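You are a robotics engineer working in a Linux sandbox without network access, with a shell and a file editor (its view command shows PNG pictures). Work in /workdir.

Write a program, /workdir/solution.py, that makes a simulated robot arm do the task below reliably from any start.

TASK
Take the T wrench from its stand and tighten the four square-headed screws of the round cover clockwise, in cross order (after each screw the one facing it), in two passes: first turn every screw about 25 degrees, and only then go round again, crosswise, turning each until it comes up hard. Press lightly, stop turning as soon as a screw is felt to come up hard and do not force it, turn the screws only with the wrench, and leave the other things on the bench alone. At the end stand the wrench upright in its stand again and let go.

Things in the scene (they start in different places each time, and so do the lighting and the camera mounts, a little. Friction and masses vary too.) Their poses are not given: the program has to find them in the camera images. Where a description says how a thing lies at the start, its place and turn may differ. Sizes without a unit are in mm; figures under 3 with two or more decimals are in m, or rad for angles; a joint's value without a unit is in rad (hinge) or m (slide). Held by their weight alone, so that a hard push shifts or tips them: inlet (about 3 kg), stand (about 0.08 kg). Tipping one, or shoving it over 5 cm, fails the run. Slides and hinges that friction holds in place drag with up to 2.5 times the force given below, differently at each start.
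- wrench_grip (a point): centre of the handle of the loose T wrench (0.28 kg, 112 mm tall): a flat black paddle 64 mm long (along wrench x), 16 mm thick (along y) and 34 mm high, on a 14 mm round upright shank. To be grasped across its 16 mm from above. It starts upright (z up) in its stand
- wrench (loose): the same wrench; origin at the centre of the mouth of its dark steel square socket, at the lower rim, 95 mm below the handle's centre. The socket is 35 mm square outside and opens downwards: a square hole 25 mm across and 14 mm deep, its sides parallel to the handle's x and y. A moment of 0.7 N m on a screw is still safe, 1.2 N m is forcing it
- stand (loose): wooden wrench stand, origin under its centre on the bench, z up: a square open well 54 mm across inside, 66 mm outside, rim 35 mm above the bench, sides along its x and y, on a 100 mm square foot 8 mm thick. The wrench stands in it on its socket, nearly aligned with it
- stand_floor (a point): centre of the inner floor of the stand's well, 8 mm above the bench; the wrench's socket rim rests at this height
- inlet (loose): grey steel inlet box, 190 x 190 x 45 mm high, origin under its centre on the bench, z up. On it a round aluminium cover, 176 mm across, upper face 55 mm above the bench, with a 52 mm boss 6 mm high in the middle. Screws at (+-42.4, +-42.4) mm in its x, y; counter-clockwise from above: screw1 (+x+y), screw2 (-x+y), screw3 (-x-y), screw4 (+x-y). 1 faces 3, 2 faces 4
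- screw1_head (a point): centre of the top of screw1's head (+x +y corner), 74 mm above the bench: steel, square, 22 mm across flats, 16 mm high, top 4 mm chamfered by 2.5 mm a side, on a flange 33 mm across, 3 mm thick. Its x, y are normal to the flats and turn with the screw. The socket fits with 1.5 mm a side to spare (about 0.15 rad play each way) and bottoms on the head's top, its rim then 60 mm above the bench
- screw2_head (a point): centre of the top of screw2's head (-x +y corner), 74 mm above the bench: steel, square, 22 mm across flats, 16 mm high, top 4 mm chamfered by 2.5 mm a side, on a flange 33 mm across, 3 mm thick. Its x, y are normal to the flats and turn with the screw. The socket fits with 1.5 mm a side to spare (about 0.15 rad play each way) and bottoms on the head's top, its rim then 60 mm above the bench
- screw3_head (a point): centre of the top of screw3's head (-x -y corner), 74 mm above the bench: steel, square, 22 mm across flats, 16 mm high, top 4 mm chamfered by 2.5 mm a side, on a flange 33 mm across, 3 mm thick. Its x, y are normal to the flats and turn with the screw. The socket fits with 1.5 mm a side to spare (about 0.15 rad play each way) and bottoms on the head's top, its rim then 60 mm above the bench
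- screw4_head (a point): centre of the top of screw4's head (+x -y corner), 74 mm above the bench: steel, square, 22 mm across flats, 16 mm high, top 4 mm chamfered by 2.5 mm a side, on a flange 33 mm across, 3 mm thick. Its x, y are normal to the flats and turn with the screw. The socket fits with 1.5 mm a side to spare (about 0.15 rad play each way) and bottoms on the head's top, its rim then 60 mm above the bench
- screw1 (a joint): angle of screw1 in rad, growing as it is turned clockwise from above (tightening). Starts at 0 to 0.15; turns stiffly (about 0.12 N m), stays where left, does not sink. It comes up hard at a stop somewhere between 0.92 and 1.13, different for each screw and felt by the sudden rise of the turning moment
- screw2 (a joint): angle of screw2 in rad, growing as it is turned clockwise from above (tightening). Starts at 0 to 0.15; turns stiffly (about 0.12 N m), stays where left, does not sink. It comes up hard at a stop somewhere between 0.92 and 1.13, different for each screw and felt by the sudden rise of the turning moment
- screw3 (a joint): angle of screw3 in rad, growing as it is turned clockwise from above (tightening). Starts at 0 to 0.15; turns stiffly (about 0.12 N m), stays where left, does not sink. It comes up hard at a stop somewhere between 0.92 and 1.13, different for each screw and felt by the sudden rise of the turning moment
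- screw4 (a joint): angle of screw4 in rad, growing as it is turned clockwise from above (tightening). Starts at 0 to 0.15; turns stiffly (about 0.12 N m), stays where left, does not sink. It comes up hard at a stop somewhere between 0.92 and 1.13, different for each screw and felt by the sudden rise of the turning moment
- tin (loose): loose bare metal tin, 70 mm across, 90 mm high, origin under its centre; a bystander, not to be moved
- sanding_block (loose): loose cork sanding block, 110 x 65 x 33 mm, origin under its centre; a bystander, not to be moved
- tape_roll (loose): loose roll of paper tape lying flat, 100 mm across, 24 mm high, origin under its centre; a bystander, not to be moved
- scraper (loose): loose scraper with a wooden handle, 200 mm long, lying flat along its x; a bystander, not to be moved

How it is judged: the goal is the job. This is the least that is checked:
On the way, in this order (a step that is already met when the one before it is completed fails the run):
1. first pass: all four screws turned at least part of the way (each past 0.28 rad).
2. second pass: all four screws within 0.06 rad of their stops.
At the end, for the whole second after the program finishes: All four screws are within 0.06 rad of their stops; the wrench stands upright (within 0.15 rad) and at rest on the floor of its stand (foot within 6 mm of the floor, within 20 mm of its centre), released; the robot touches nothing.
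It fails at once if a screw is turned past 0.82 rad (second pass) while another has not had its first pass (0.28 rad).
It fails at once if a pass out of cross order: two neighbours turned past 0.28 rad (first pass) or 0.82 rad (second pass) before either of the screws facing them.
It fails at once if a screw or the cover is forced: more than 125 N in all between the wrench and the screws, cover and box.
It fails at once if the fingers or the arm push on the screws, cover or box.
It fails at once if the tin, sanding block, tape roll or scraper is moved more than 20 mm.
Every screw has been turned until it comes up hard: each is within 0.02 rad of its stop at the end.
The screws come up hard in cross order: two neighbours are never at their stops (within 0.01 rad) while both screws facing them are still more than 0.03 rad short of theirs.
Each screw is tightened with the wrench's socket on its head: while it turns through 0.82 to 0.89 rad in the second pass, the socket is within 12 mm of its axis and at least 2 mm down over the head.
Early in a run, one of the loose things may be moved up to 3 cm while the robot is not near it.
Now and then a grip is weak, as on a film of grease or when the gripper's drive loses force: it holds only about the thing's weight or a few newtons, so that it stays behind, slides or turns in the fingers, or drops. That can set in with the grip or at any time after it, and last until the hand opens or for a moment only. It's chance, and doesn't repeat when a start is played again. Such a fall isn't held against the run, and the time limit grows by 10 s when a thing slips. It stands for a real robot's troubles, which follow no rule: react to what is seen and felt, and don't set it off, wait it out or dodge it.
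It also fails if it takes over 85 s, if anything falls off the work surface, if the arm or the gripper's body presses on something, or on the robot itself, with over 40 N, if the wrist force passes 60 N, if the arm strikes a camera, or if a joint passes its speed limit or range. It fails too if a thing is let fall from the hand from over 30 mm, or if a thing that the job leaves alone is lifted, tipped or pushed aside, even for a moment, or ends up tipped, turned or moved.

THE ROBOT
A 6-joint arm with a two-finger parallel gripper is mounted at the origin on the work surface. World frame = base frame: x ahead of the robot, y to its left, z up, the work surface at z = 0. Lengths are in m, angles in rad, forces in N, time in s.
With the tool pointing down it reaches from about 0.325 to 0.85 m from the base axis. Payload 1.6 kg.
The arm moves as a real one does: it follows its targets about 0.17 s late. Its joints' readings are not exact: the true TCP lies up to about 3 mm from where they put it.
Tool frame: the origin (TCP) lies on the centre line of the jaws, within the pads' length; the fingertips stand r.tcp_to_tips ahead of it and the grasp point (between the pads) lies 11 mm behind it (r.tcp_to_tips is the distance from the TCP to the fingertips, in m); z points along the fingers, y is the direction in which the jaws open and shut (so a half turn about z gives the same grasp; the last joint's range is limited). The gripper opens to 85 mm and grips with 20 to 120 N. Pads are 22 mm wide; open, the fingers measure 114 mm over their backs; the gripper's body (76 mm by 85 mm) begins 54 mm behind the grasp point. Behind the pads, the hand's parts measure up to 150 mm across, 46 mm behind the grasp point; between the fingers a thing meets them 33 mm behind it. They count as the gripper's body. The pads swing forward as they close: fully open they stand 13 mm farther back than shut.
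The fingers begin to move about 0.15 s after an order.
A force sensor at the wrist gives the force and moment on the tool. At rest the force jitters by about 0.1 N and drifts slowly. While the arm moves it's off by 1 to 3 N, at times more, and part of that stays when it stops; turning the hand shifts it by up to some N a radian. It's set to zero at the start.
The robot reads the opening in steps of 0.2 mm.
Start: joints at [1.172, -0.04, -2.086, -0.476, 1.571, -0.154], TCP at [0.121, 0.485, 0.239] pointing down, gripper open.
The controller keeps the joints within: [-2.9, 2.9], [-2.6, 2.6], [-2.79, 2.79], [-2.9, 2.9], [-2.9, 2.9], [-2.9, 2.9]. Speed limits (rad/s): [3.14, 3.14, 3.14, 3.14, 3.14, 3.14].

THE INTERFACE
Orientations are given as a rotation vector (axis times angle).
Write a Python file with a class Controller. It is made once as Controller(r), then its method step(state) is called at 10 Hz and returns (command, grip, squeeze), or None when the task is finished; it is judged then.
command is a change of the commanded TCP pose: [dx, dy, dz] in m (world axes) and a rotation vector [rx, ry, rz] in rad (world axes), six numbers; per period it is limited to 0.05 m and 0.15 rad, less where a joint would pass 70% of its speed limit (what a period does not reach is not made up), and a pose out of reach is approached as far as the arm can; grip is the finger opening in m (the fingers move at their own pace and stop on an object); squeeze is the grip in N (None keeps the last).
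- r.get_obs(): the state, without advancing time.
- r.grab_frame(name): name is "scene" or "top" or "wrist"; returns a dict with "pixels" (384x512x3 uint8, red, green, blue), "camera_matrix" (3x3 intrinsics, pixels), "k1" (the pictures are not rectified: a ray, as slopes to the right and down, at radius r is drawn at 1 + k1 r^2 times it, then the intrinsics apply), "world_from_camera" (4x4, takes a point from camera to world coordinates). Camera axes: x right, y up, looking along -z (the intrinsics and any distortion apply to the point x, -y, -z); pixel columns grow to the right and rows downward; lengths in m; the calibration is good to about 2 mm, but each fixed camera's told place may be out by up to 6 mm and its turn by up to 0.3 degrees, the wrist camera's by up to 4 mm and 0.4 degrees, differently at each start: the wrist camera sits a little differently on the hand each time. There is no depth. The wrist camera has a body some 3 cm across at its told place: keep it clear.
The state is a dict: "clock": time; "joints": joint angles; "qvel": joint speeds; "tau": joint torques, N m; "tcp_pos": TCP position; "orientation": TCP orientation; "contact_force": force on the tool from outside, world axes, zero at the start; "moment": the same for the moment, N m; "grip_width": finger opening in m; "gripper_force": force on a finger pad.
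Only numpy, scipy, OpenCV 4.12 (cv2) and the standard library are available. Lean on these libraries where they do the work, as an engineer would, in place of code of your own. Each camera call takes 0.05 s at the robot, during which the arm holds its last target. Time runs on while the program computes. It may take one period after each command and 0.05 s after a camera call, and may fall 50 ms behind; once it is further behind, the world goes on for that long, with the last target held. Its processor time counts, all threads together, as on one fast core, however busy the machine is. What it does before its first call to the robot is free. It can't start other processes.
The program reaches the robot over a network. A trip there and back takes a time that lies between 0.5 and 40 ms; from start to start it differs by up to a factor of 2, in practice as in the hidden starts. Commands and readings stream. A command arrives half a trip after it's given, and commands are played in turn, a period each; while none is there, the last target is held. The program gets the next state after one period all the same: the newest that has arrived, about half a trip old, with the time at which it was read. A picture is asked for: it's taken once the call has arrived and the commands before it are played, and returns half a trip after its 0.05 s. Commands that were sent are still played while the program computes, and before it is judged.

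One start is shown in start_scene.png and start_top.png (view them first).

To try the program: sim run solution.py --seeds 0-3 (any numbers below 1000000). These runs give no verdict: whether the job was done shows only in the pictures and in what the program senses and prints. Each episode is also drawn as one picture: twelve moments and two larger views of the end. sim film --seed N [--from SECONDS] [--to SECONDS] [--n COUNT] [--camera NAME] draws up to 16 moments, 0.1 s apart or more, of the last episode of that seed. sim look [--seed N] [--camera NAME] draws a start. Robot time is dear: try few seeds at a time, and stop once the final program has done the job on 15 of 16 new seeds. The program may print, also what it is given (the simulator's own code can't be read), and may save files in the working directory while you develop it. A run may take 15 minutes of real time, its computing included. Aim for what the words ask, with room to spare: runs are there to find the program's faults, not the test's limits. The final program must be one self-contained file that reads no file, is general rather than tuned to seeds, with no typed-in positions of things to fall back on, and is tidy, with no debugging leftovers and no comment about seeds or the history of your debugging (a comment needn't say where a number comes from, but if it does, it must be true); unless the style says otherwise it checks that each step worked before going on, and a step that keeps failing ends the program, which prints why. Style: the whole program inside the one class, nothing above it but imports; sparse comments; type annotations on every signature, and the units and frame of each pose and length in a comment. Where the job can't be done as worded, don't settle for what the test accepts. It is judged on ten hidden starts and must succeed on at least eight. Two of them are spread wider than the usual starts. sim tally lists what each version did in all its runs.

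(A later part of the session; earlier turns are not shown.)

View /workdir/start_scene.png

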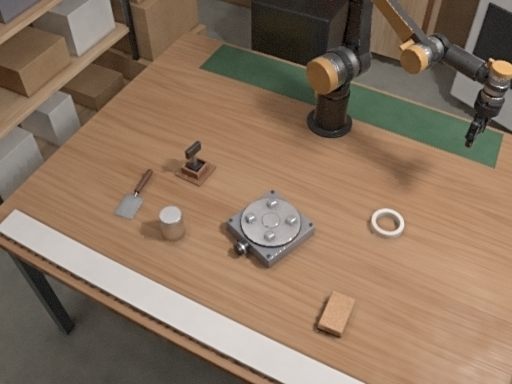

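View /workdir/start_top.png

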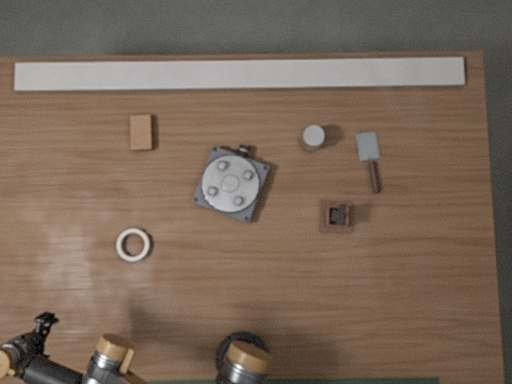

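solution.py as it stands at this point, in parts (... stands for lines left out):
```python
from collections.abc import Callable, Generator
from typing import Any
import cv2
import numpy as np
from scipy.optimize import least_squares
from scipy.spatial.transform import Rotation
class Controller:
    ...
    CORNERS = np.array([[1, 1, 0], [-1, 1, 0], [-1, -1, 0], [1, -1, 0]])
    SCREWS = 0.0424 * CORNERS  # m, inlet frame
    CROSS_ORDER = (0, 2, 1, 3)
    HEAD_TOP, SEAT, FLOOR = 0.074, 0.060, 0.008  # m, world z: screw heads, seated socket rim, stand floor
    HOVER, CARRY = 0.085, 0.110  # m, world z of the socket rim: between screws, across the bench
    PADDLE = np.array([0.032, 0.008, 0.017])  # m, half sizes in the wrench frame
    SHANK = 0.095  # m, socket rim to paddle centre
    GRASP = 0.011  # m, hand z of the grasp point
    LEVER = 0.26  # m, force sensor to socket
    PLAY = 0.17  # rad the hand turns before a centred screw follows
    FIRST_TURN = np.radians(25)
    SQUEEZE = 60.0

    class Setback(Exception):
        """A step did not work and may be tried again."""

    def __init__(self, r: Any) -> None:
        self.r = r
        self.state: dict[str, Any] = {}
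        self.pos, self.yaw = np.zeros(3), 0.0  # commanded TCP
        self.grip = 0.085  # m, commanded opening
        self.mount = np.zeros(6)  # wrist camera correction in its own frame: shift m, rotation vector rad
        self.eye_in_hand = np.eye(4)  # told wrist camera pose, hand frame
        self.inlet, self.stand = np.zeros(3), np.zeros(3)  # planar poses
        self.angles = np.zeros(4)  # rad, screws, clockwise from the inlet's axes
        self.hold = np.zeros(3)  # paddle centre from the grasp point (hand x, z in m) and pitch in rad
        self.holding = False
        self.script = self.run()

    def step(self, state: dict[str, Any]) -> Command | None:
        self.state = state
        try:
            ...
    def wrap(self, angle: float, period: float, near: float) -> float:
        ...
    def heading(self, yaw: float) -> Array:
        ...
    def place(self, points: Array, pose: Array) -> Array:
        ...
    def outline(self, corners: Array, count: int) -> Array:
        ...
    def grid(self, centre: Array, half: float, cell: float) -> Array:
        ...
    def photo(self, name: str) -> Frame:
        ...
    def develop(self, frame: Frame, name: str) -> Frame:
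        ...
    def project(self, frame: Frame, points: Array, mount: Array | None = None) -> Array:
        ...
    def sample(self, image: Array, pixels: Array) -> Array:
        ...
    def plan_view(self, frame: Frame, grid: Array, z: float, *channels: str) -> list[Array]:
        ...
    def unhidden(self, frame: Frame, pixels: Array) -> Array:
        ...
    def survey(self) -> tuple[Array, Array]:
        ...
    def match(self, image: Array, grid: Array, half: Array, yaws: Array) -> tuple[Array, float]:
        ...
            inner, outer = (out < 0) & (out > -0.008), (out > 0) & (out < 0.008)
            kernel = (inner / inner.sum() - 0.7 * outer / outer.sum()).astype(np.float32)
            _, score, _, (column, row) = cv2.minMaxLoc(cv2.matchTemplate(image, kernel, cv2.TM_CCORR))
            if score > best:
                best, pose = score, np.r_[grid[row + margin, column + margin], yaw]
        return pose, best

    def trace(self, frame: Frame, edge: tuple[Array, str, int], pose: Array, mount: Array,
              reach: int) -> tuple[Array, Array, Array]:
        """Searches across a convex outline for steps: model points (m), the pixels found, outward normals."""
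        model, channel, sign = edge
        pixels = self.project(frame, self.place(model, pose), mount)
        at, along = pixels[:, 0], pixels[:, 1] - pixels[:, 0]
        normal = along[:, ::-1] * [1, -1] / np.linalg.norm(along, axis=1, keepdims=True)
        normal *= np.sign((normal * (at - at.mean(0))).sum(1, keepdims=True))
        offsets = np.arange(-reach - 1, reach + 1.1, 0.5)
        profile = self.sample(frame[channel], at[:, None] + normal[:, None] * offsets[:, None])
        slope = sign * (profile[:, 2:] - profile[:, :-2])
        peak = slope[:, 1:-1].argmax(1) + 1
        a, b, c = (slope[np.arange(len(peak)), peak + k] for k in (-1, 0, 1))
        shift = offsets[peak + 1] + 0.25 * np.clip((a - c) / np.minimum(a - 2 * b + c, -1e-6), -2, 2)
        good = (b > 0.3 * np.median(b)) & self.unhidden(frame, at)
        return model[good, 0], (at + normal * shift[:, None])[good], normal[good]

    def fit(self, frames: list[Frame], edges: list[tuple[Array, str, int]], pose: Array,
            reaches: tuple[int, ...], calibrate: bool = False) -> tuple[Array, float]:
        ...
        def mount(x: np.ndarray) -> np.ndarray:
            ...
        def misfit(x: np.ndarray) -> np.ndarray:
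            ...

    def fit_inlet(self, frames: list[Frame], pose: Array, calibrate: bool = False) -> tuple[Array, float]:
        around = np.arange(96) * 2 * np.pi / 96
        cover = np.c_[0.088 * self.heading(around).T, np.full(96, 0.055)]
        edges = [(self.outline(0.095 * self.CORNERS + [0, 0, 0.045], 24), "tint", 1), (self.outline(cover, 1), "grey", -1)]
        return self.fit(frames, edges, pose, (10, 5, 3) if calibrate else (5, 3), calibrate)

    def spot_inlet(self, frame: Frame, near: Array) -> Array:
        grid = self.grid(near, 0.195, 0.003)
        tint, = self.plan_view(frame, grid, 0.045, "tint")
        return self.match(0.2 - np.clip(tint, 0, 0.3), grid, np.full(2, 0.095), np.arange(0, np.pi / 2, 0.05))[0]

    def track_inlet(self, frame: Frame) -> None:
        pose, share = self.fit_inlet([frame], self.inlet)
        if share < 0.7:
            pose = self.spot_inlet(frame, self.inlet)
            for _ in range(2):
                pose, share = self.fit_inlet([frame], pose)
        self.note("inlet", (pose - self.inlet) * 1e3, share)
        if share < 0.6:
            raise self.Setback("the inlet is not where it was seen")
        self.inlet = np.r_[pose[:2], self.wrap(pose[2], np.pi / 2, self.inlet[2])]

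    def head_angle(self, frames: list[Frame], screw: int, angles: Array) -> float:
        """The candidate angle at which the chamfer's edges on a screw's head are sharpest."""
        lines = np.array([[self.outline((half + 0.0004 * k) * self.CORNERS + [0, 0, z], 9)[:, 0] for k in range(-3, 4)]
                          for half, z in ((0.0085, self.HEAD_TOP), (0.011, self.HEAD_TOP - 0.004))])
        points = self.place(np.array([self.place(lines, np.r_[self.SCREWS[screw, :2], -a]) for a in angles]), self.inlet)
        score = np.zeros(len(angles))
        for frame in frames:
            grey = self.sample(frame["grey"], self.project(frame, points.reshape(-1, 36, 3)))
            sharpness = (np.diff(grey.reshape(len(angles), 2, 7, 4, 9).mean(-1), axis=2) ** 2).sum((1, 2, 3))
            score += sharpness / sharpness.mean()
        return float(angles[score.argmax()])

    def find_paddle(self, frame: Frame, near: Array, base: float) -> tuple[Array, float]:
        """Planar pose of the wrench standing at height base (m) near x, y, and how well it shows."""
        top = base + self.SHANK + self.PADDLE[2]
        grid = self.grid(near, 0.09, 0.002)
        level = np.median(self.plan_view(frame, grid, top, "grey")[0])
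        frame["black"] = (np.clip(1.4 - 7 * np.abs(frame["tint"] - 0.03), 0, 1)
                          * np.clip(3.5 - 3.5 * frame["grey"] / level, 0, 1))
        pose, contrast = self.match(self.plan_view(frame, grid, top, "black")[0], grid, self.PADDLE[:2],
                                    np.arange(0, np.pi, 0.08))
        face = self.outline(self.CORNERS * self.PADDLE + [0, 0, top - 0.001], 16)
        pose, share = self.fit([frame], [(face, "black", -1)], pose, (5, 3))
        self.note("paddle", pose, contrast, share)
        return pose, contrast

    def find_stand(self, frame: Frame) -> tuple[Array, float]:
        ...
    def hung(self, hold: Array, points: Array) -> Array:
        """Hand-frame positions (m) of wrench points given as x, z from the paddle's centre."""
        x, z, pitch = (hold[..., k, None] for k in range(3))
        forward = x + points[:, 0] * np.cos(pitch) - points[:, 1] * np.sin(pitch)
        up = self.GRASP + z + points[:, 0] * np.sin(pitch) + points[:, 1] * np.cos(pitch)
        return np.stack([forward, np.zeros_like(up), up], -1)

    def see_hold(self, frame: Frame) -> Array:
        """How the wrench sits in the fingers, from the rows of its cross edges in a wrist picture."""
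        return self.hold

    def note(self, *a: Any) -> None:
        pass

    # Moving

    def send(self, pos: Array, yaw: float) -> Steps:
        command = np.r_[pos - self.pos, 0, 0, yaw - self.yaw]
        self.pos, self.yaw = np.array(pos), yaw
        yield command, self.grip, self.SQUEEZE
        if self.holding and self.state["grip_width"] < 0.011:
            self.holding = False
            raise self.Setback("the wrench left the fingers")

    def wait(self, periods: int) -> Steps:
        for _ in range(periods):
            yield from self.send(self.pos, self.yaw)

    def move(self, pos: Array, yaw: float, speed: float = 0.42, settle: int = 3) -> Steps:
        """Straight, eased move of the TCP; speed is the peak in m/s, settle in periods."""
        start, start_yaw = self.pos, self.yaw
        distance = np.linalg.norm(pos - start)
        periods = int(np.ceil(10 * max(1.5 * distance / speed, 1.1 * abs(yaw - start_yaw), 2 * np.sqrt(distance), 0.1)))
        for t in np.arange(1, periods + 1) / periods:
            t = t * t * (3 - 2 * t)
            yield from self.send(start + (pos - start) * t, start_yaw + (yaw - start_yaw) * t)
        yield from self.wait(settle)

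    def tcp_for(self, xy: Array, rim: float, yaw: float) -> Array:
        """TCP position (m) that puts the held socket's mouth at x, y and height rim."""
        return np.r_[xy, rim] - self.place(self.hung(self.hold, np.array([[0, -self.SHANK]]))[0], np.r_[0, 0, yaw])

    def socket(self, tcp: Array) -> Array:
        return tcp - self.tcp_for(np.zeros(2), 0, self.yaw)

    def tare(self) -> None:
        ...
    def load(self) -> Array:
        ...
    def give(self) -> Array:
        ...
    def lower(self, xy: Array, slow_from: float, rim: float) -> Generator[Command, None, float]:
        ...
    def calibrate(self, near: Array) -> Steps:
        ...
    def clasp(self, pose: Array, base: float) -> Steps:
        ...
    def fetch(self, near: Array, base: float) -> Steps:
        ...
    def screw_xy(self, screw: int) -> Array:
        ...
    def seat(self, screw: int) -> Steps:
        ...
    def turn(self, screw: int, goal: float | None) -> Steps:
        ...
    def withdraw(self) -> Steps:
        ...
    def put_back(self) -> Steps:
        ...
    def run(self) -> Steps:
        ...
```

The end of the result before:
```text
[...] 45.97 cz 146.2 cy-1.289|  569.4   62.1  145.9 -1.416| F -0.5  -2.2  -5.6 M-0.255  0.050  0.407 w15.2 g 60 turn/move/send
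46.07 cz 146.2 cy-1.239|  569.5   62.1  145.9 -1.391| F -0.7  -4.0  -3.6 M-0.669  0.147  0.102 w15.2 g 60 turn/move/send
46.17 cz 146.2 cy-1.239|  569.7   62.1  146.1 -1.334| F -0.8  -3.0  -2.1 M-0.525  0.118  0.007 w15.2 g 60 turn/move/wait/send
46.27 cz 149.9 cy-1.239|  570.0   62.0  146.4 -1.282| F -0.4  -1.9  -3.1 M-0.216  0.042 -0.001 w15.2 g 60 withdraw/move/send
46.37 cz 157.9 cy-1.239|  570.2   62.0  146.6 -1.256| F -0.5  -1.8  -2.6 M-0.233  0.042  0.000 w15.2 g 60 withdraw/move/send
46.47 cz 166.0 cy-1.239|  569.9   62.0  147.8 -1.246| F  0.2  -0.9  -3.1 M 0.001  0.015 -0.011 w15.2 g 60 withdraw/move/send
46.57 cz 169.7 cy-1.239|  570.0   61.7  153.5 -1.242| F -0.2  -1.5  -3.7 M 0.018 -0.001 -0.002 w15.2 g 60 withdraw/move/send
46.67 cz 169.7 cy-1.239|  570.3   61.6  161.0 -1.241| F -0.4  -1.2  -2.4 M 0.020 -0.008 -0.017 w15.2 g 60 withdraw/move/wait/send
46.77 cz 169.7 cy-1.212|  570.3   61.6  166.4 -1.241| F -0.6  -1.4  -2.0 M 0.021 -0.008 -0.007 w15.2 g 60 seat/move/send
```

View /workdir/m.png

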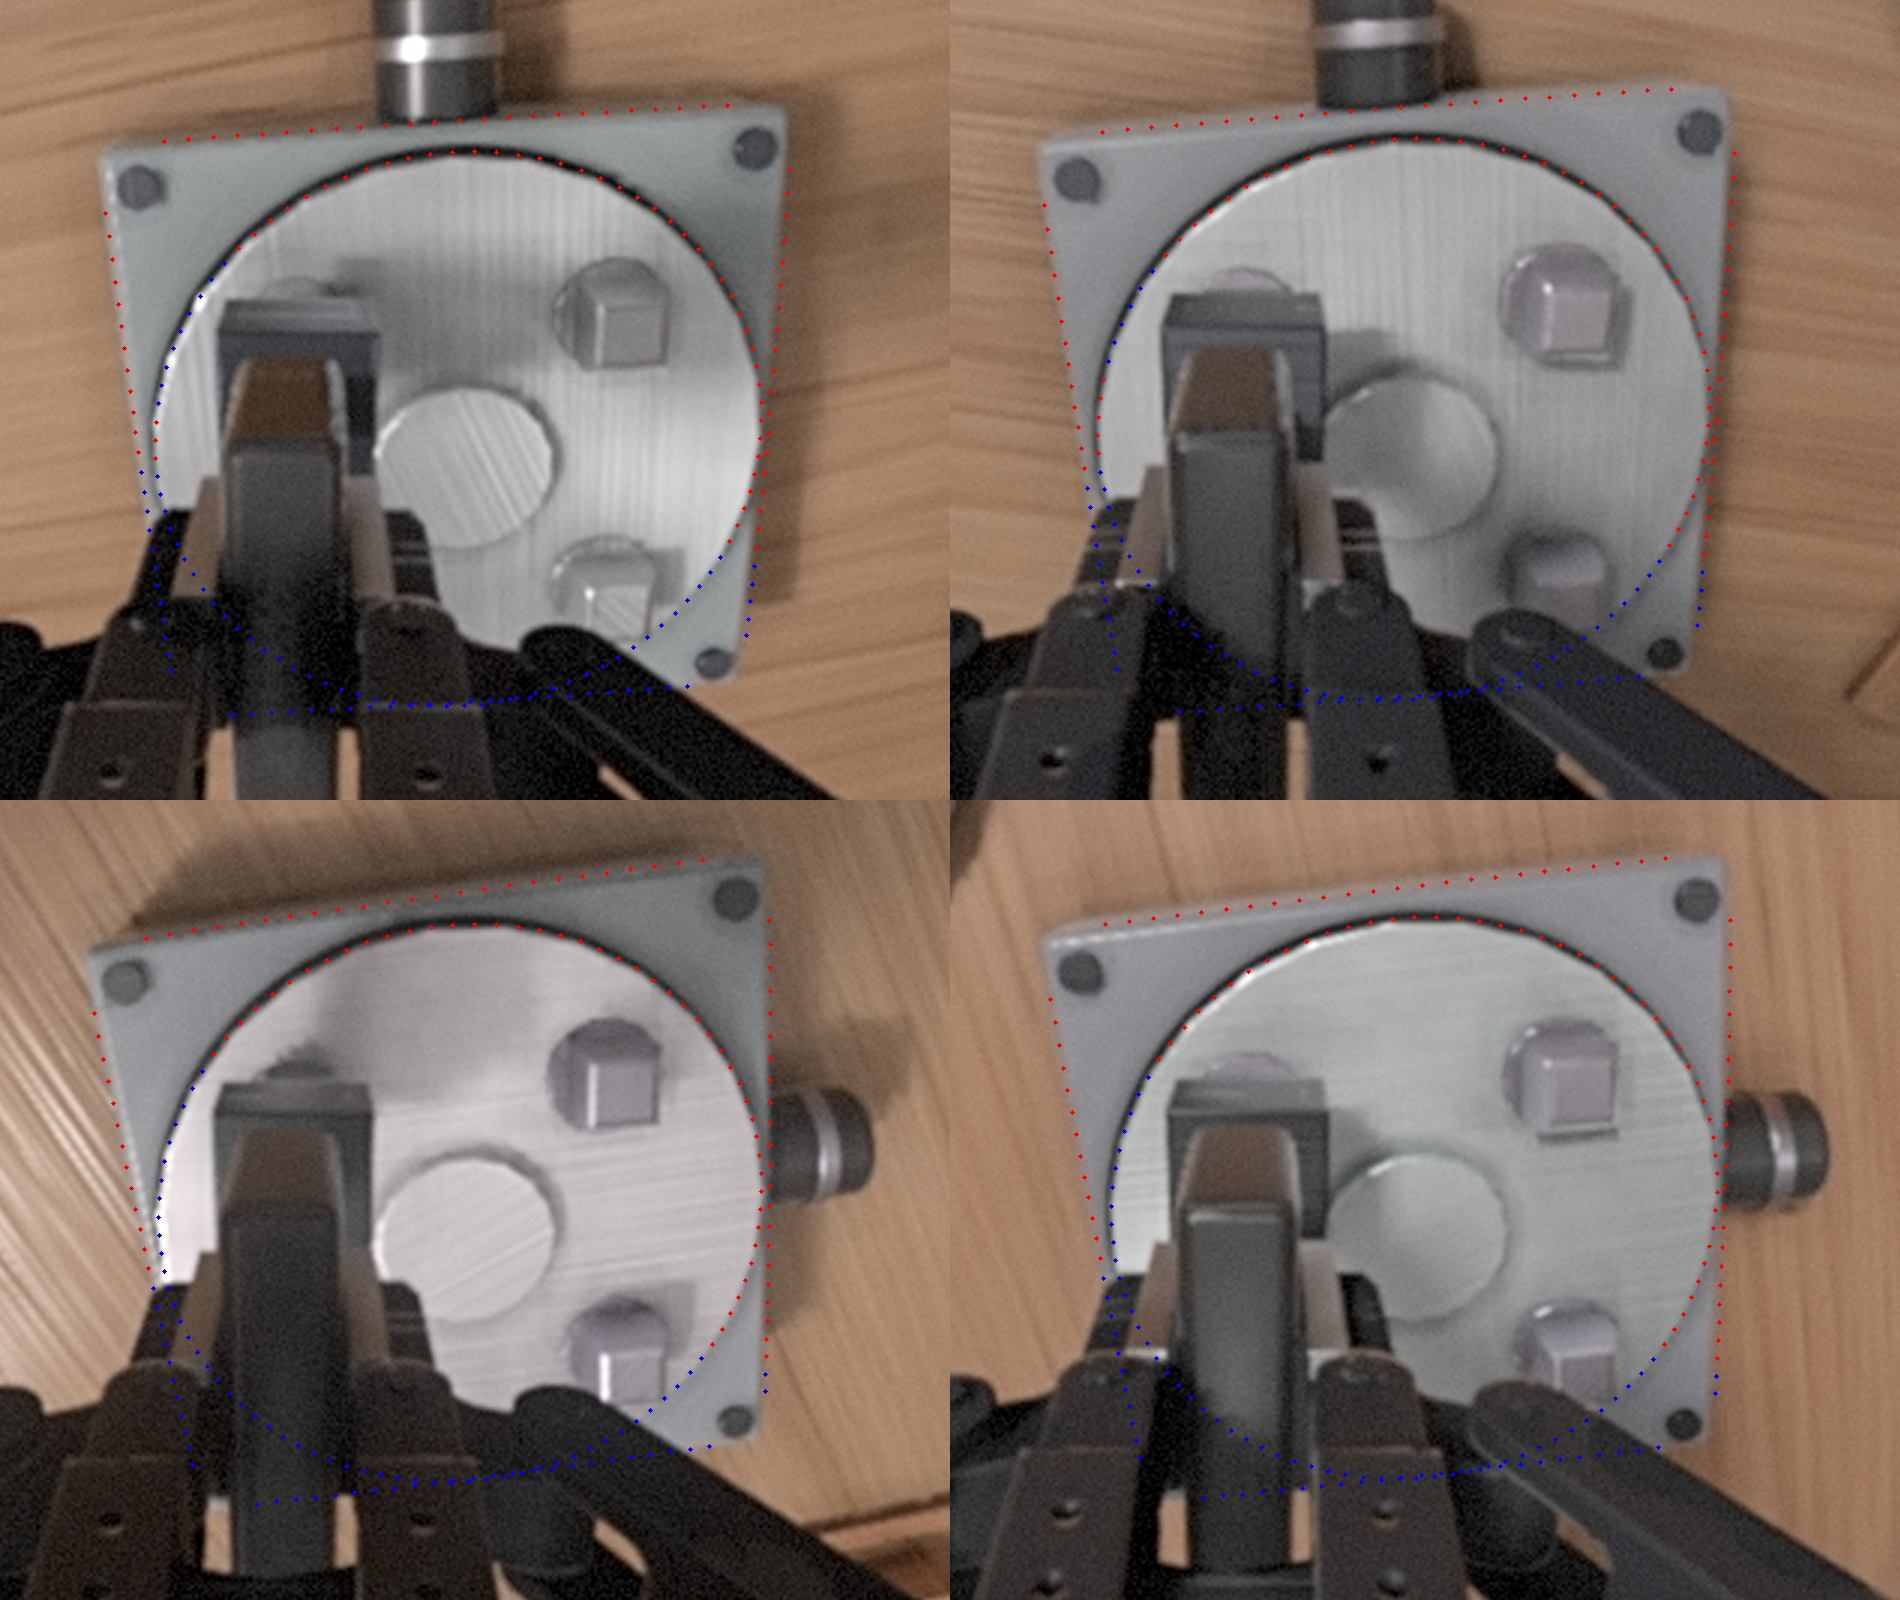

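```bash
cd /workdir; cat > t7.py <<'E'
import pickle,numpy as np,cv2,time,sys
from solution import *
np.set_printoptions(precision=1,suppress=True,linewidth=150)
c=Controller(None); c.note=print
ims=[]
for nm in ('a7f5','93fb','7504','7261'):
    L,F=pickle.load(open(f'data/r_{nm}.pkl','rb')); c.mount=F[-1][4]
    st=F[0][3]; T=np.eye(4); T[:3,:3]=Rotation.from_rotvec(st['orientation']).as_matrix()@np.diag([1,-1,-1]); T[:3,3]=st['tcp_pos']
    E=np.linalg.inv(T)@F[0][2]['world_from_camera']
    for i in (7,8,11,20,25):
        f=c.develop(dict(F[i][2],world_from_camera=E),'wrist')
        P=c.hung(np.zeros(3),np.array([[.0175,-.095],[.0175,-.068],[.032,-.0155],[.0314,.0164],[-.0314,.0164]]))
        uv=c.project(f,P)
        im=cv2.resize(cv2.convertScaleAbs(f['pixels'][160:384,200:290,::-1],alpha=1.5),None,fx=4,fy=4,interpolation=cv2.INTER_CUBIC)
        for u in uv: cv2.circle(im,tuple(np.round((u-[200,160])*4+1.5).astype(int).tolist()),3,(0,0,255),-1)
        ims.append(im)
cv2.imwrite('m.png',cv2.resize(np.vstack([np.hstack(ims[:10]),np.hstack(ims[10:])]),None,fx=.55,fy=.7,interpolation=cv2.INTER_AREA))
E
python3 t7.py
```

View /workdir/m.png

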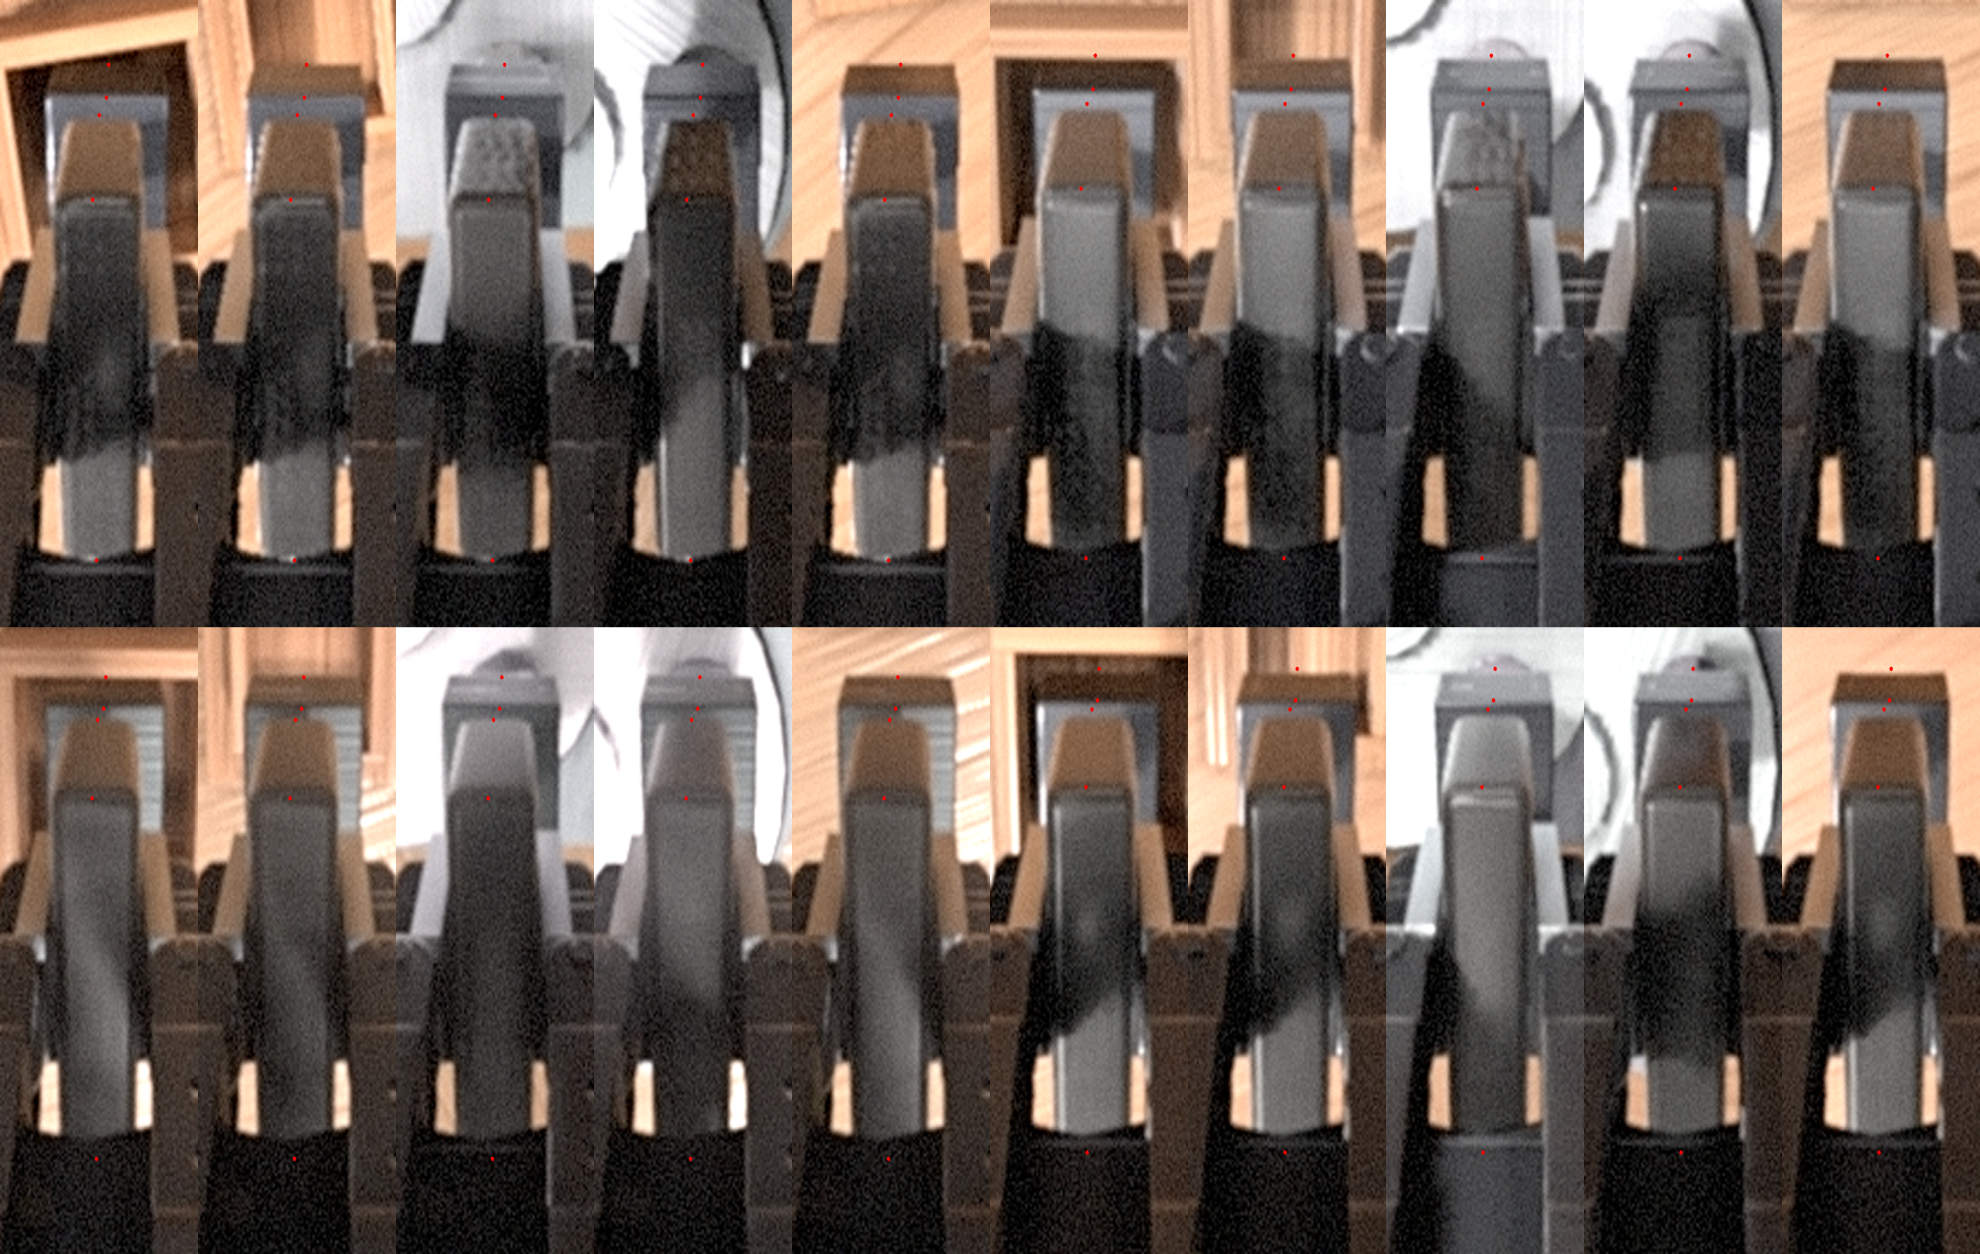

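```bash
cd /workdir; python3 - <<'E'
s=open('solution.py').read()
def rep(a,b):
    global s
    assert s.count(a)==1,a
    s=s.replace(a,b)
def between(a,b,new):
    global s
    i=s.index(a); j=s.index(b,i) if b else len(s)
    s=s[:i]+new+s[j:]
rep("    SQUEEZE = 60.0\n","    SQUEEZE, TIGHT_SQUEEZE = 60.0, 100.0\n    TRIES = 4\n")
rep("self.pos, self.yaw = np.zeros(3), 0.0  # commanded TCP","self.pos, self.yaw, self.tilt = np.zeros(3), 0.0, 0.0  # commanded TCP; tilt is about the hand's y")
rep("        self.holding = False\n        self.script","""        self.holding = False
        self.doubtful = False  # the grip has slipped or gone soft since the fingers last closed
        self.rest: tuple[np.ndarray, float] | None = None  # x, y and height of the support the wrench is on
        self.last_seen = np.zeros(2)  # x, y of the wrench
        self.zero = np.zeros(6)  # force and moment with the wrench hanging free
        self.script""")
between("    def trace(","        model, channel",'''    def trace(self, frame: Frame, edge: tuple[Array, str, int], pose: Array, mount: Array,
              reach: int) -> tuple[Array, Array, Array]:
        """Searches across a convex outline for steps: model points (m), the pixels found, outward normals."""
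''')
rep("""        pixels = self.project(frame, self.place(model, pose), mount)
""","""        world = self.place(model, pose)
        pixels = self.project(frame, world, mount)
""")
rep("""        good = (b > 0.3 * np.median(b)) & self.unhidden(frame, at)
""","""        good = (b > 0.3 * np.median(b)) & self.unhidden(frame, at)
        if channel == "tint":  # where a grey side wall shows, the colour does not change at the top edge
            good &= np.cross(world[:, 1] - world[:, 0], frame["world_from_camera"][:3, 3] - world[:, 0])[:, 2] > 0
""")
between("    def spot_inlet","    def head_angle",'''    def spot_inlet(self, frame: Frame, near: Array) -> Array:
        """Rough planar pose of the grey box within 5 cm of x, y (m)."""
        grid = self.grid(near, 0.195, 0.003)
        pixels = self.project(frame, np.dstack([grid, np.full(grid.shape[:2], 0.045)]))
        greyness = (0.15 - np.clip(self.sample(frame["tint"], pixels), 0, 0.3)) * self.unhidden(frame, pixels)
        return self.match(greyness, grid, np.full(2, 0.095), np.arange(0, np.pi / 2, 0.05))[0]

    def track_inlet(self, frame: Frame) -> float:
        """Updates the inlet's pose from one wrist picture; gives how far it has shifted (m)."""
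        pose, share = self.fit_inlet([frame], self.inlet)
        if share < 0.75:
            pose = self.spot_inlet(frame, self.inlet)
            for _ in range(2):
                pose, share = self.fit_inlet([frame], pose)
        self.note("inlet", (pose - self.inlet) * 1e3, share)
        if share < 0.6:
            raise self.Setback("the inlet cannot be made out")
        shift = np.linalg.norm(pose[:2] - self.inlet[:2])
        self.inlet = np.r_[pose[:2], self.wrap(pose[2], np.pi / 2, self.inlet[2])]
        return shift

''')
between("    def see_hold","    def note",'''    def see_hold(self, frame: Frame) -> Array:
        """How the wrench sits in the fingers, from the picture rows of its cross edges."""
        view = dict(frame, world_from_camera=self.eye_in_hand)
        # Wrench x, z (m): socket rim, socket top, the paddle's lower and upper near edge, its far edge.
        edges = np.array([[0.0175, -0.095], [0.0175, -0.069], [0.0312, -0.016], [0.0314, 0.0164], [-0.0314, 0.0164]])
        z, pitch = np.meshgrid(self.hold[1] + 0.001 * np.arange(-32, 33), self.hold[2] + 0.004 * np.arange(-100, 101))
        keep = (z > -0.034) & (z < 0.018)
        holds = np.c_[np.zeros(keep.sum()), z[keep], pitch[keep]]
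        rows = self.project(view, self.hung(holds, edges))[..., 1]
        columns = self.project(view, self.hung(np.zeros(3), edges))[:, 0].round().astype(int)
        score = -12 * np.abs(holds[:, 1] - self.hold[1]) - 2 * np.abs(holds[:, 2] - self.hold[2])
        score -= 0.35 * (np.abs(holds[:, 1] - self.hold[1]) > 1e-4)
        for k, (bands, full) in enumerate((((-17, 0, 17), 0.2), ((-18, 0, 18), 0.2), ((0,), 0.2), ((0,), 0.12), ((0,), 0.4))):
            strips = [np.log(frame["rgb"][:, columns[k] + b - 4:columns[k] + b + 5].mean(1) + 10) for b in bands]
            slope = np.gradient(np.array(strips), axis=1)
            strength = np.tanh(np.linalg.norm(slope if k < 4 else np.maximum(slope, 0), axis=2) / full).mean(0)
            if k == 3:
                strength = cv2.GaussianBlur(strength[None], (0, 0), 1.5)[0]
            if k == 4:
                strength[345:] = 0.55  # hidden by the hand
            score += np.interp(rows[:, k], np.arange(len(strength)), strength)
        self.dbg = score.max()
        return holds[score.argmax()]

    def check_hold(self, frame: Frame) -> bool:
        """Updates the hold; true if the wrench has moved in the fingers."""
        hold = self.see_hold(frame)
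        moved = abs(hold[1] - self.hold[1]) > 0.003 or abs(hold[2] - self.hold[2]) > 0.035
        self.note("hold", hold * 1e3, moved, self.dbg)
        self.hold, self.doubtful = hold, self.doubtful or moved
        return moved

''')
between("    # Moving",None,'''    # Moving

    def send(self, pos: Array, yaw: float, tilt: float | None = None) -> Steps:
        """One period towards a TCP pose, watching the grip."""
        tilt = self.tilt if tilt is None else tilt
        turn = Rotation.from_euler("yz", [tilt, yaw]) * Rotation.from_euler("yz", [self.tilt, self.yaw]).inv()
        command = np.r_[pos - self.pos, turn.as_rotvec()]
        self.pos, self.yaw, self.tilt = np.array(pos), yaw, tilt
        yield command, self.grip, self.TIGHT_SQUEEZE if self.doubtful else self.SQUEEZE
        if self.holding:
            width = self.state["grip_width"]
            if width < 0.011:
                self.holding = False
                raise self.Setback("the wrench left the fingers")
            self.last_seen = self.socket(self.state["tcp_pos"])[:2]
            self.doubtful |= width > 0.018 or self.state["gripper_force"] < 0.5 * self.SQUEEZE

    def wait(self, periods: int) -> Steps:
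        for _ in range(periods):
            yield from self.send(self.pos, self.yaw)

    def move(self, pos: Array, yaw: float, speed: float = 0.42, settle: int = 3, guarded: bool = False) -> Steps:
        """Straight, eased TCP move that keeps a held wrench upright; peak speed in m/s, settle in periods."""
        start = np.r_[self.pos, self.yaw, self.tilt]
        change = np.r_[pos, yaw, self.hold[2] if self.holding else 0] - start
        distance = np.linalg.norm(change[:3])
        seconds = max(1.5 * distance / speed, 2 * np.sqrt(distance), 1.1 * np.linalg.norm(change[3:]), 0.1)
        periods = int(np.ceil(10 * seconds))
        for t in np.minimum(np.arange(1, periods + settle + 1) / periods, 1):
            pose = start + change * t * t * (3 - 2 * t)
            yield from self.send(pose[:3], pose[3], pose[4])
            if guarded and (np.linalg.norm(self.load()[:2]) > 3.5 or self.load()[2] > 8):
                yield from self.send(self.state["tcp_pos"], self.yaw)
                raise self.Setback("the wrench touched something on the way")

    def tcp_for(self, xy: Array, rim: float, yaw: float) -> Array:
        """TCP position (m) that holds the wrench upright with its socket's mouth at x, y and height rim."""
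        mouth = self.hung(self.hold, np.array([[0, -self.SHANK]]))[0]
        return np.r_[xy, rim] - Rotation.from_euler("yz", [self.hold[2], yaw]).apply(mouth)

    def socket(self, tcp: Array) -> Array:
        """Position (m) of the socket's mouth with the TCP at a position."""
        mouth = self.hung(self.hold, np.array([[0, -self.SHANK]]))[0]
        return tcp + Rotation.from_euler("yz", [self.tilt, self.yaw]).apply(mouth)

    def felt_yaw(self) -> float:
        x = Rotation.from_rotvec(self.state["orientation"]).apply([1, 0, 0])
        return self.wrap(np.arctan2(x[1], x[0]), 2 * np.pi, self.yaw)

    def tare(self) -> None:
        self.zero = np.r_[self.state["contact_force"], self.state["moment"]]

    def load(self) -> Array:
        """Load on the socket: world force x, y, z and moment about z. The moments show side forces most finely."""
        wrench = np.r_[self.state["contact_force"], self.state["moment"]] - self.zero
        return np.array([-wrench[4] / self.LEVER, wrench[3] / self.LEVER, wrench[2], wrench[5]])

    def give(self) -> Array:
        """A TCP step (m) that eases the force on the socket."""
        force, slack = self.load()[:3], np.array([0.3, 0.3, 3.0])
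        return np.clip((force - np.clip(force, -slack, slack)) * [8e-5, 8e-5, 3e-5], -5e-4, 5e-4)

    def lower(self, xy: Array, slow_from: float, rim: float) -> Steps:
        """Lowers the socket at x, y until it touches or reaches height rim; gives the height reached (m)."""
        yield from self.move(self.tcp_for(xy, min(slow_from, self.socket(self.pos)[2]), self.yaw), self.yaw, 0.12, 0)
        for _ in range(50):
            left = self.socket(self.pos)[2] - rim
            if self.load()[2] > 4.5:
                break
            if left < 1e-5 and self.socket(self.state["tcp_pos"])[2] < rim + 0.0015:
                return rim
            yield from self.send(self.pos + np.r_[self.give()[:2], -np.clip(left, 0, 0.0015)], self.yaw)
        touch = self.state["tcp_pos"]
        yield from self.send(np.r_[self.pos[:2], touch[2] + 0.0005], self.yaw)
        return self.socket(touch)[2]

    # Handling the wrench

    def release(self) -> Steps:
        self.holding, self.doubtful, self.grip = False, False, 0.045
        yield from self.wait(4)

    def clasp(self, pose: Array, base: float) -> Steps:
        """With the fingers open, grips the wrench standing at a planar pose on height base (m)."""
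        height = base + self.SHANK - self.GRASP
        yield from self.move(np.r_[pose[:2], height], pose[2], 0.15)
        self.grip = 0.0
        yield from self.wait(6)
        if abs(self.state["grip_width"] - 2 * self.PADDLE[1]) > 0.003:
            raise self.Setback("the fingers did not close on the paddle")
        self.pos = self.state["tcp_pos"].copy()
        self.hold, self.holding, self.rest = np.array([0, height - self.pos[2], 0]), True, (pose[:2], base)

    def regrip(self) -> Steps:
        """Lets go of the wrench where it rests and takes it afresh."""
        xy, base = self.rest
        yield from self.release()
        yield from self.clasp(np.r_[xy, self.yaw], base)

    def ground(self, xy: Array) -> float:
        """Height (m) at which a wrench standing at x, y has its socket's rim."""
        return self.SEAT - 0.001 if np.linalg.norm(xy - self.inlet[:2]) < 0.11 else self.FLOOR

    def fetch(self) -> Steps:
        """Finds the standing wrench near where it was last seen and grips it; gives its planar pose."""
        pose = np.r_[self.last_seen, self.yaw]
        base, bearing = self.ground(pose[:2]), np.arctan2(pose[1], pose[0])
        self.grip = 0.045
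        if self.pos[2] < base + 0.15:
            yield from self.release()
            yield from self.move(np.r_[self.pos[:2], base + 0.18], self.yaw, settle=0)
        for height in (0.18, 0.145):
            yield from self.move(np.r_[pose[:2], base + height], pose[2], settle=4)
            pose, sound = self.find_paddle(self.photo("wrist"), pose[:2], base)
            if not sound:
                raise self.Setback("the wrench is not to be seen standing")
            pose[2] = self.wrap(pose[2], np.pi, bearing if height > 0.16 else self.yaw)
            self.last_seen = pose[:2]
        yield from self.clasp(pose, base)
        return pose

    def lift(self, rim: float) -> Steps:
        """Brings the socket straight up to height rim (m), taking the wrench afresh if it stays behind."""
        for _ in range(self.TRIES):
            if not self.holding:
                yield from self.fetch()
            socket = self.socket(self.pos)
            yield from self.move(self.tcp_for(socket[:2], max(rim, socket[2]), self.yaw), self.yaw,
                                 0.25 if rim > self.HOVER else 0.12, 2)
            moved = self.check_hold(self.photo("wrist"))
            if self.doubtful and self.rest is not None:
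                xy, base = self.rest
                if (yield from self.lower(xy, base + 0.017, base)) < base + 0.008:
                    yield from self.regrip()
                else:
                    self.rest = None
            elif not moved:
                self.rest = None
                self.tare()
                return
        raise self.Setback("the wrench keeps slipping")

    def carry(self, xy: Array, rim: float, yaw: float) -> Steps:
        """Takes the socket level to x, y, then to height rim (m); gives a wrist picture taken there."""
        height = max(rim, self.socket(self.pos)[2])
        yield from self.move(self.tcp_for(xy, height, yaw), yaw, settle=0, guarded=True)
        yield from self.move(self.tcp_for(xy, rim, yaw), yaw, guarded=True)
        frame = self.photo("wrist")
        if self.check_hold(frame):
            raise self.Setback("the wrench moved in the fingers")
        return frame

    # The job

    def calibrate(self) -> Steps:
        """Two looks at the inlet with the hand turned fix both its pose and the camera's mount."""
        near, self.last_seen = self.survey()
        frames, bearing = [], np.arctan2(near[1], near[0])
        for yaw in (bearing + 1.0, bearing - 0.3):
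            yield from self.move(np.r_[near, 0.17], yaw, settle=4)
            frames.append(self.photo("wrist"))
        pose, share = self.fit_inlet(frames, self.spot_inlet(frames[1], near), calibrate=True)
        if share < 0.8:
            self.mount = np.zeros(6)
            raise self.Setback("the inlet cannot be made out")
        self.inlet = np.r_[pose[:2], self.wrap(pose[2], np.pi / 2, bearing + 0.5)]
        self.angles = np.clip([self.head_angle(frames, k, np.arange(-0.05, 0.2, 0.01)) for k in range(4)], 0.01, 0.14)
        self.note("calibrated", self.inlet, share, self.mount * 1e3, self.angles)

    def screw_xy(self, screw: int) -> Array:
        return self.place(self.SCREWS[screw], self.inlet)[:2]

    def seat(self, screw: int) -> Steps:
        """Puts the socket over a screw's head, with a sound grip on the wrench."""
        yield from self.lift(self.HOVER if self.ground(self.last_seen) > self.FLOOR else self.CARRY)
        for _ in range(self.TRIES):
            frame = yield from self.carry(self.screw_xy(screw), self.HOVER, self.inlet[2] - self.angles[screw])
            if self.track_inlet(frame) < 0.003:
                break
        self.tare()
        rim = yield from self.lower(self.screw_xy(screw), self.HEAD_TOP + 0.003, self.SEAT + 0.0015)
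        self.note("seat", screw, rim, (self.socket(self.pos)[:2] - self.screw_xy(screw)) * 1e3)
        if rim > self.SEAT + 0.009:
            raise self.Setback(f"the socket does not go over screw {screw + 1}")
        self.rest = self.screw_xy(screw), self.SEAT
        if self.doubtful or rim > self.SEAT + 0.004:
            yield from self.regrip()

    def twist(self, angle: float) -> Steps:
        """One period of turning clockwise by an angle about the socket, yielding to side loads."""
        origin = np.zeros(2)
        swing = self.tcp_for(origin, 0, self.yaw - angle) - self.tcp_for(origin, 0, self.yaw)
        yield from self.send(self.pos + swing + self.give(), self.yaw - angle)

    def turn(self, screw: int, goal: float | None) -> Steps:
        """Turns the seated screw to the angle goal, or without one until it comes up hard."""
        start, drags, hard = self.angles[screw], [], False
        while not (hard or self.doubtful):
            ordered, felt = self.inlet[2] - self.PLAY - np.array([self.yaw, self.felt_yaw()])
            moment = self.load()[3]
            limit = np.median(drags) + 0.13 if len(drags) > 2 else 0.45
            if moment > 0.06:
                self.angles[screw] = max(self.angles[screw], felt)
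            if moment > limit:
                yield from self.twist(-0.035)
                hard = self.load()[3] > limit - 0.03
            elif felt > (1.25 if goal is None else goal - 0.02):
                break
            else:
                if felt > start + 0.05 and (felt < 0.88 or len(drags) < 3):
                    drags.append(moment)
                yield from self.twist(np.clip(0.86 - ordered, 0.013, 0.06) if goal is None
                                      else np.clip(goal - ordered, 0.002, 0.06))
        self.note("turned", screw, self.angles[screw], moment, np.median(drags), (self.socket(self.pos)[:2] - self.screw_xy(screw)) * 1e3)
        free_yaw = self.inlet[2] - self.angles[screw] - 0.01
        if free_yaw > self.yaw and self.angles[screw] > start or self.doubtful:
            yield from self.move(self.tcp_for(self.socket(self.pos)[:2], self.socket(self.pos)[2], free_yaw), free_yaw, settle=1)
        if self.doubtful:
            raise self.Setback("the grip went soft while turning")
        if goal is None and not (hard and self.angles[screw] > 0.87):
            raise self.Setback(f"screw {screw + 1} did not come up hard where it should")
        if goal is not None and self.angles[screw] < goal - 0.06:
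            raise self.Setback(f"screw {screw + 1} did not turn")

    def tighten(self, screw: int, goal: float | None) -> Steps:
        if self.holding and self.rest is not None and np.linalg.norm(self.rest[0] - self.screw_xy(screw)) < 0.01 and self.doubtful:
            yield from self.regrip()
        else:
            yield from self.seat(screw)
        yield from self.turn(screw, goal)

    def put_back(self) -> Steps:
        yield from self.lift(self.CARRY)
        frame = yield from self.carry(self.stand[:2] - 0.06 * self.heading(self.stand[2]), self.CARRY, self.stand[2])
        pose, strength = self.find_stand(frame)
        if strength < 2.0:
            raise self.Setback("the stand cannot be made out")
        self.stand = pose
        yield from self.carry(pose[:2], 0.05, pose[2])
        self.tare()
        rim = yield from self.lower(pose[:2], self.FLOOR + 0.009, self.FLOOR - 0.002)
        self.note("put", rim)
        if rim > self.FLOOR + 0.015:
            raise self.Setback("the socket does not go into the stand")
        yield from self.release()
        yield from self.move(np.r_[self.pos[:2], self.FLOOR + 0.15], self.yaw)
        paddle, sound = self.find_paddle(self.photo("wrist"), pose[:2], self.FLOOR)
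        if not sound or np.linalg.norm(paddle[:2] - pose[:2]) > 0.012:
            raise self.Setback("the wrench does not stand upright in its stand")

    def attempt(self, action: Callable[..., Steps], *args: Any) -> Steps:
        for _ in range(self.TRIES - 1):
            try:
                return (yield from action(*args))
            except self.Setback as error:
                print(f"{self.state['clock']:.1f} s: {error}; trying again")
        return (yield from action(*args))

    def run(self) -> Steps:
        self.pos, self.yaw = self.state["tcp_pos"].copy(), self.felt_yaw()
        hand = np.eye(4)
        hand[:3, :3] = Rotation.from_rotvec(self.state["orientation"]).as_matrix() * [1, -1, -1]
        hand[:3, 3] = self.pos
        self.eye_in_hand = np.linalg.solve(hand, self.photo("wrist")["world_from_camera"])
        yield from self.attempt(self.calibrate)
        self.stand = yield from self.attempt(self.fetch)
        for goals in (self.angles + self.FIRST_TURN, [None] * 4):
            for screw in self.CROSS_ORDER:
                yield from self.attempt(self.tighten, screw, goals[screw])
        yield from self.attempt(self.put_back)
        print("All four screws are tight and the wrench is back in its stand.")
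''')
rep("""        self.note("paddle", pose, contrast, share)
        return pose, contrast""","""        self.note("paddle", pose, contrast, share)
        return pose, contrast > 0.4""")
rep("base: float) -> tuple[Array, float]:","base: float) -> tuple[Array, bool]:")
rep("and how well it shows","and whether it shows clearly")
open('solution.py','w').write(s)
E
cat > t8.py <<'E'
import pickle,numpy as np,cv2,time,sys
from solution import *
np.set_printoptions(precision=1,suppress=True,linewidth=170)
c=Controller(None); c.note=lambda *a:None
for nm in sys.argv[1:]:
    L,F=pickle.load(open(f'data/r_{nm}.pkl','rb')); c.mount=F[-1][4]
    st=F[0][3]; T=np.eye(4); T[:3,:3]=Rotation.from_rotvec(st['orientation']).as_matrix()@np.diag([1,-1,-1]); T[:3,3]=st['tcp_pos']
    c.eye_in_hand=np.linalg.inv(T)@F[0][2]['world_from_camera']
    c.hold=np.zeros(3); H=[];S=[];t0=time.time()
    for fr in F:
        if fr[5]: H.append(c.see_hold(c.develop(fr[2],'wrist'))[1:]*1e3); S.append(c.dbg)
    print(nm,(time.time()-t0)/len(H));print(np.array(H).T);print(np.array(S))
    fs=[c.develop(F[i][2],'wrist') for i in (3,4)]
    p0,q=c.fit_inlet(fs,c.spot_inlet(fs[1],F[3][3]['tcp_pos']),True); c.holding=True; R=[]
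    rng=np.random.default_rng(0)
    for i in range(9,25,2):
        f=c.develop(F[i][2],'wrist'); c.inlet=p0.copy(); c.track_inlet(f); a=c.inlet.copy(); w=0
        for k in range(5):
            c.inlet=p0+np.r_[c.heading(rng.uniform(0,7))*rng.uniform(.003,.032),rng.normal()*.1]
            try: c.track_inlet(f); w=max(w,np.linalg.norm(c.inlet[:2]-a[:2]))
            except Exception as e: w=.099
        R.append(np.r_[a-p0,w,c.fit_inlet([f],a)[1]/10]*1e3)
    print(np.array(R).T); c.holding=False
    # transit loads
    m=np.array([np.r_[s['moment'][:2]/.26,s['contact_force'][2]] for s,p,y,tag,g in L if tag.startswith('seat/move')]); print('transit',np.abs(m[:,:2]).max(),m[:,2].min(),m[:,2].max())
E
python3 t8.py a7f5 93fb 7504 7261
```

```text
a7f5 0.011364472539801346
[[ 0.  0.  0.  0.  0.  0.  0.  0.  0.  0.  0.  0.  0.  0.  0. -2.  0.  0.  0.]
 [ 4.  0.  4.  8.  0.  4.  0.  4.  4.  8.  4. 12.  0.  8.  4.  0. 12. -8.  0.]]
[3.4 2.8 2.8 3.1 3.3 3.5 3.5 3.4 2.7 2.6 2.8 2.9 3.3 3.5 3.2 2.4 2.3 3.1 3.4]
[[ -0.9   0.3  -0.7   0.1  -0.7   0.1  -0.5   0.6]
 [  1.   -0.7  -0.3   0.7   0.8  -0.5  -0.4   0.6]
 [  1.2  -0.9  -1.3  -3.5  -1.2  -2.1  -1.5 -10.1]
 [  0.1   0.    0.    0.    0.3   0.    0.3   0.2]
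 [100.   92.9  97.5  98.8 100.   88.1  98.6  94.8]]
transit 2.6326758609099055 -3.4930004392851552 -1.3025888914469346
93fb 0.012400250685842414
[[  0.   0.   0.   0.   0.   0.   0.   0.   0.   0.   0.   0.   0.   0.   0.   0.   0.   0.   0.]
 [-12. -12.  -4.   0.  -4.  -4.  -4.  -4. -20. -20.  -4.  -4.   0.  -4.  -4.  -4. -20. -20. -12.]]
[3.8 3.2 2.8 2.7 2.7 2.8 2.9 3.  2.5 3.  3.  3.  2.5 3.2 2.9 2.9 2.9 2.8 3.8]
[[ -0.9   0.4  -0.5   0.1  -0.8   0.4  -0.4   0.2]
 [  0.5  -0.3  -0.3   0.5   0.5  -0.3  -0.4   0.5]
 [  0.2  -0.7  -0.7  -0.9  -0.4  -2.2  -0.3  -1.5]
 [  0.1   0.    0.    0.    0.4   0.    0.2   0.9]
 [ 98.8  96.8  95.4 100.   98.9  94.   96.3  98.7]]
transit 1.0779250579985367 -4.5135102746847915 -1.607272192320011
7504 0.011737296455784849
[[ 0.  0.  0.  0. -3.  0. -3. -2.  0.  0.  0.  0. -2.  0. -2. -2.  0.  0.  0.]
 [ 0.  0.  8. 12. -4. 12. -4.  4. 12. -4. 12. 12.  0.  8.  0.  0. -8.  0.  0.]]
[3.1 2.6 2.1 2.4 2.7 2.3 2.9 2.6 2.2 2.1 2.5 2.  2.3 1.8 2.5 2.3 2.1 2.2 2.7]
[[ -0.5   0.3   0.3  -0.8  -0.3   0.5   0.2  -0.5]
 [ -0.5   0.2  -0.3  -0.5  -0.3   0.2  -0.1   0.2]
 [ -1.5   0.5   1.3  -3.8  -1.9 -15.6 -34.7 -34.7]
 [  0.3   0.    0.    1.3   0.    0.    0.2   1. ]
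 [ 97.5  89.5  96.3  91.4  97.8  95.7  97.1  94.8]]
transit 1.197200677335112 -4.072648331279742 -1.6119077228591907
7261 0.01013258883827611
[[  0.   0.   0.   0.   0.   0.   0.   0.   0.   0.   0.   0.   0.   0.   0.   0.   0.   0.   0.]
 [-12. -20. -12. -12. -20. -12. -12. -16. -20.  -8. -12.  -8. -12.  -4. -12.  -8.  -8.  -4. -20.]]
[3.3 2.8 2.8 3.  3.  3.4 3.  3.4 2.6 2.7 2.8 3.4 3.3 2.6 3.4 3.6 2.8 2.6 3.4]
[[-0.9  0.5  0.4 -0.7 -0.9  0.4  0.6 -0.7]
 [-0.8  0.4 -0.7  0.5 -0.6  0.5 -0.5  0.5]
 [-2.7 -0.1 -4.2 -4.  -1.7  0.3 -2.5 -6.6]
 [ 0.2  0.   0.   0.1  0.   0.   0.2  0.2]
 [95.1 95.7 94.  97.6 97.8 89.9 94.7 96.2]]
transit 0.9549945507275941 -5.077567895335396 -1.554294454925219
```

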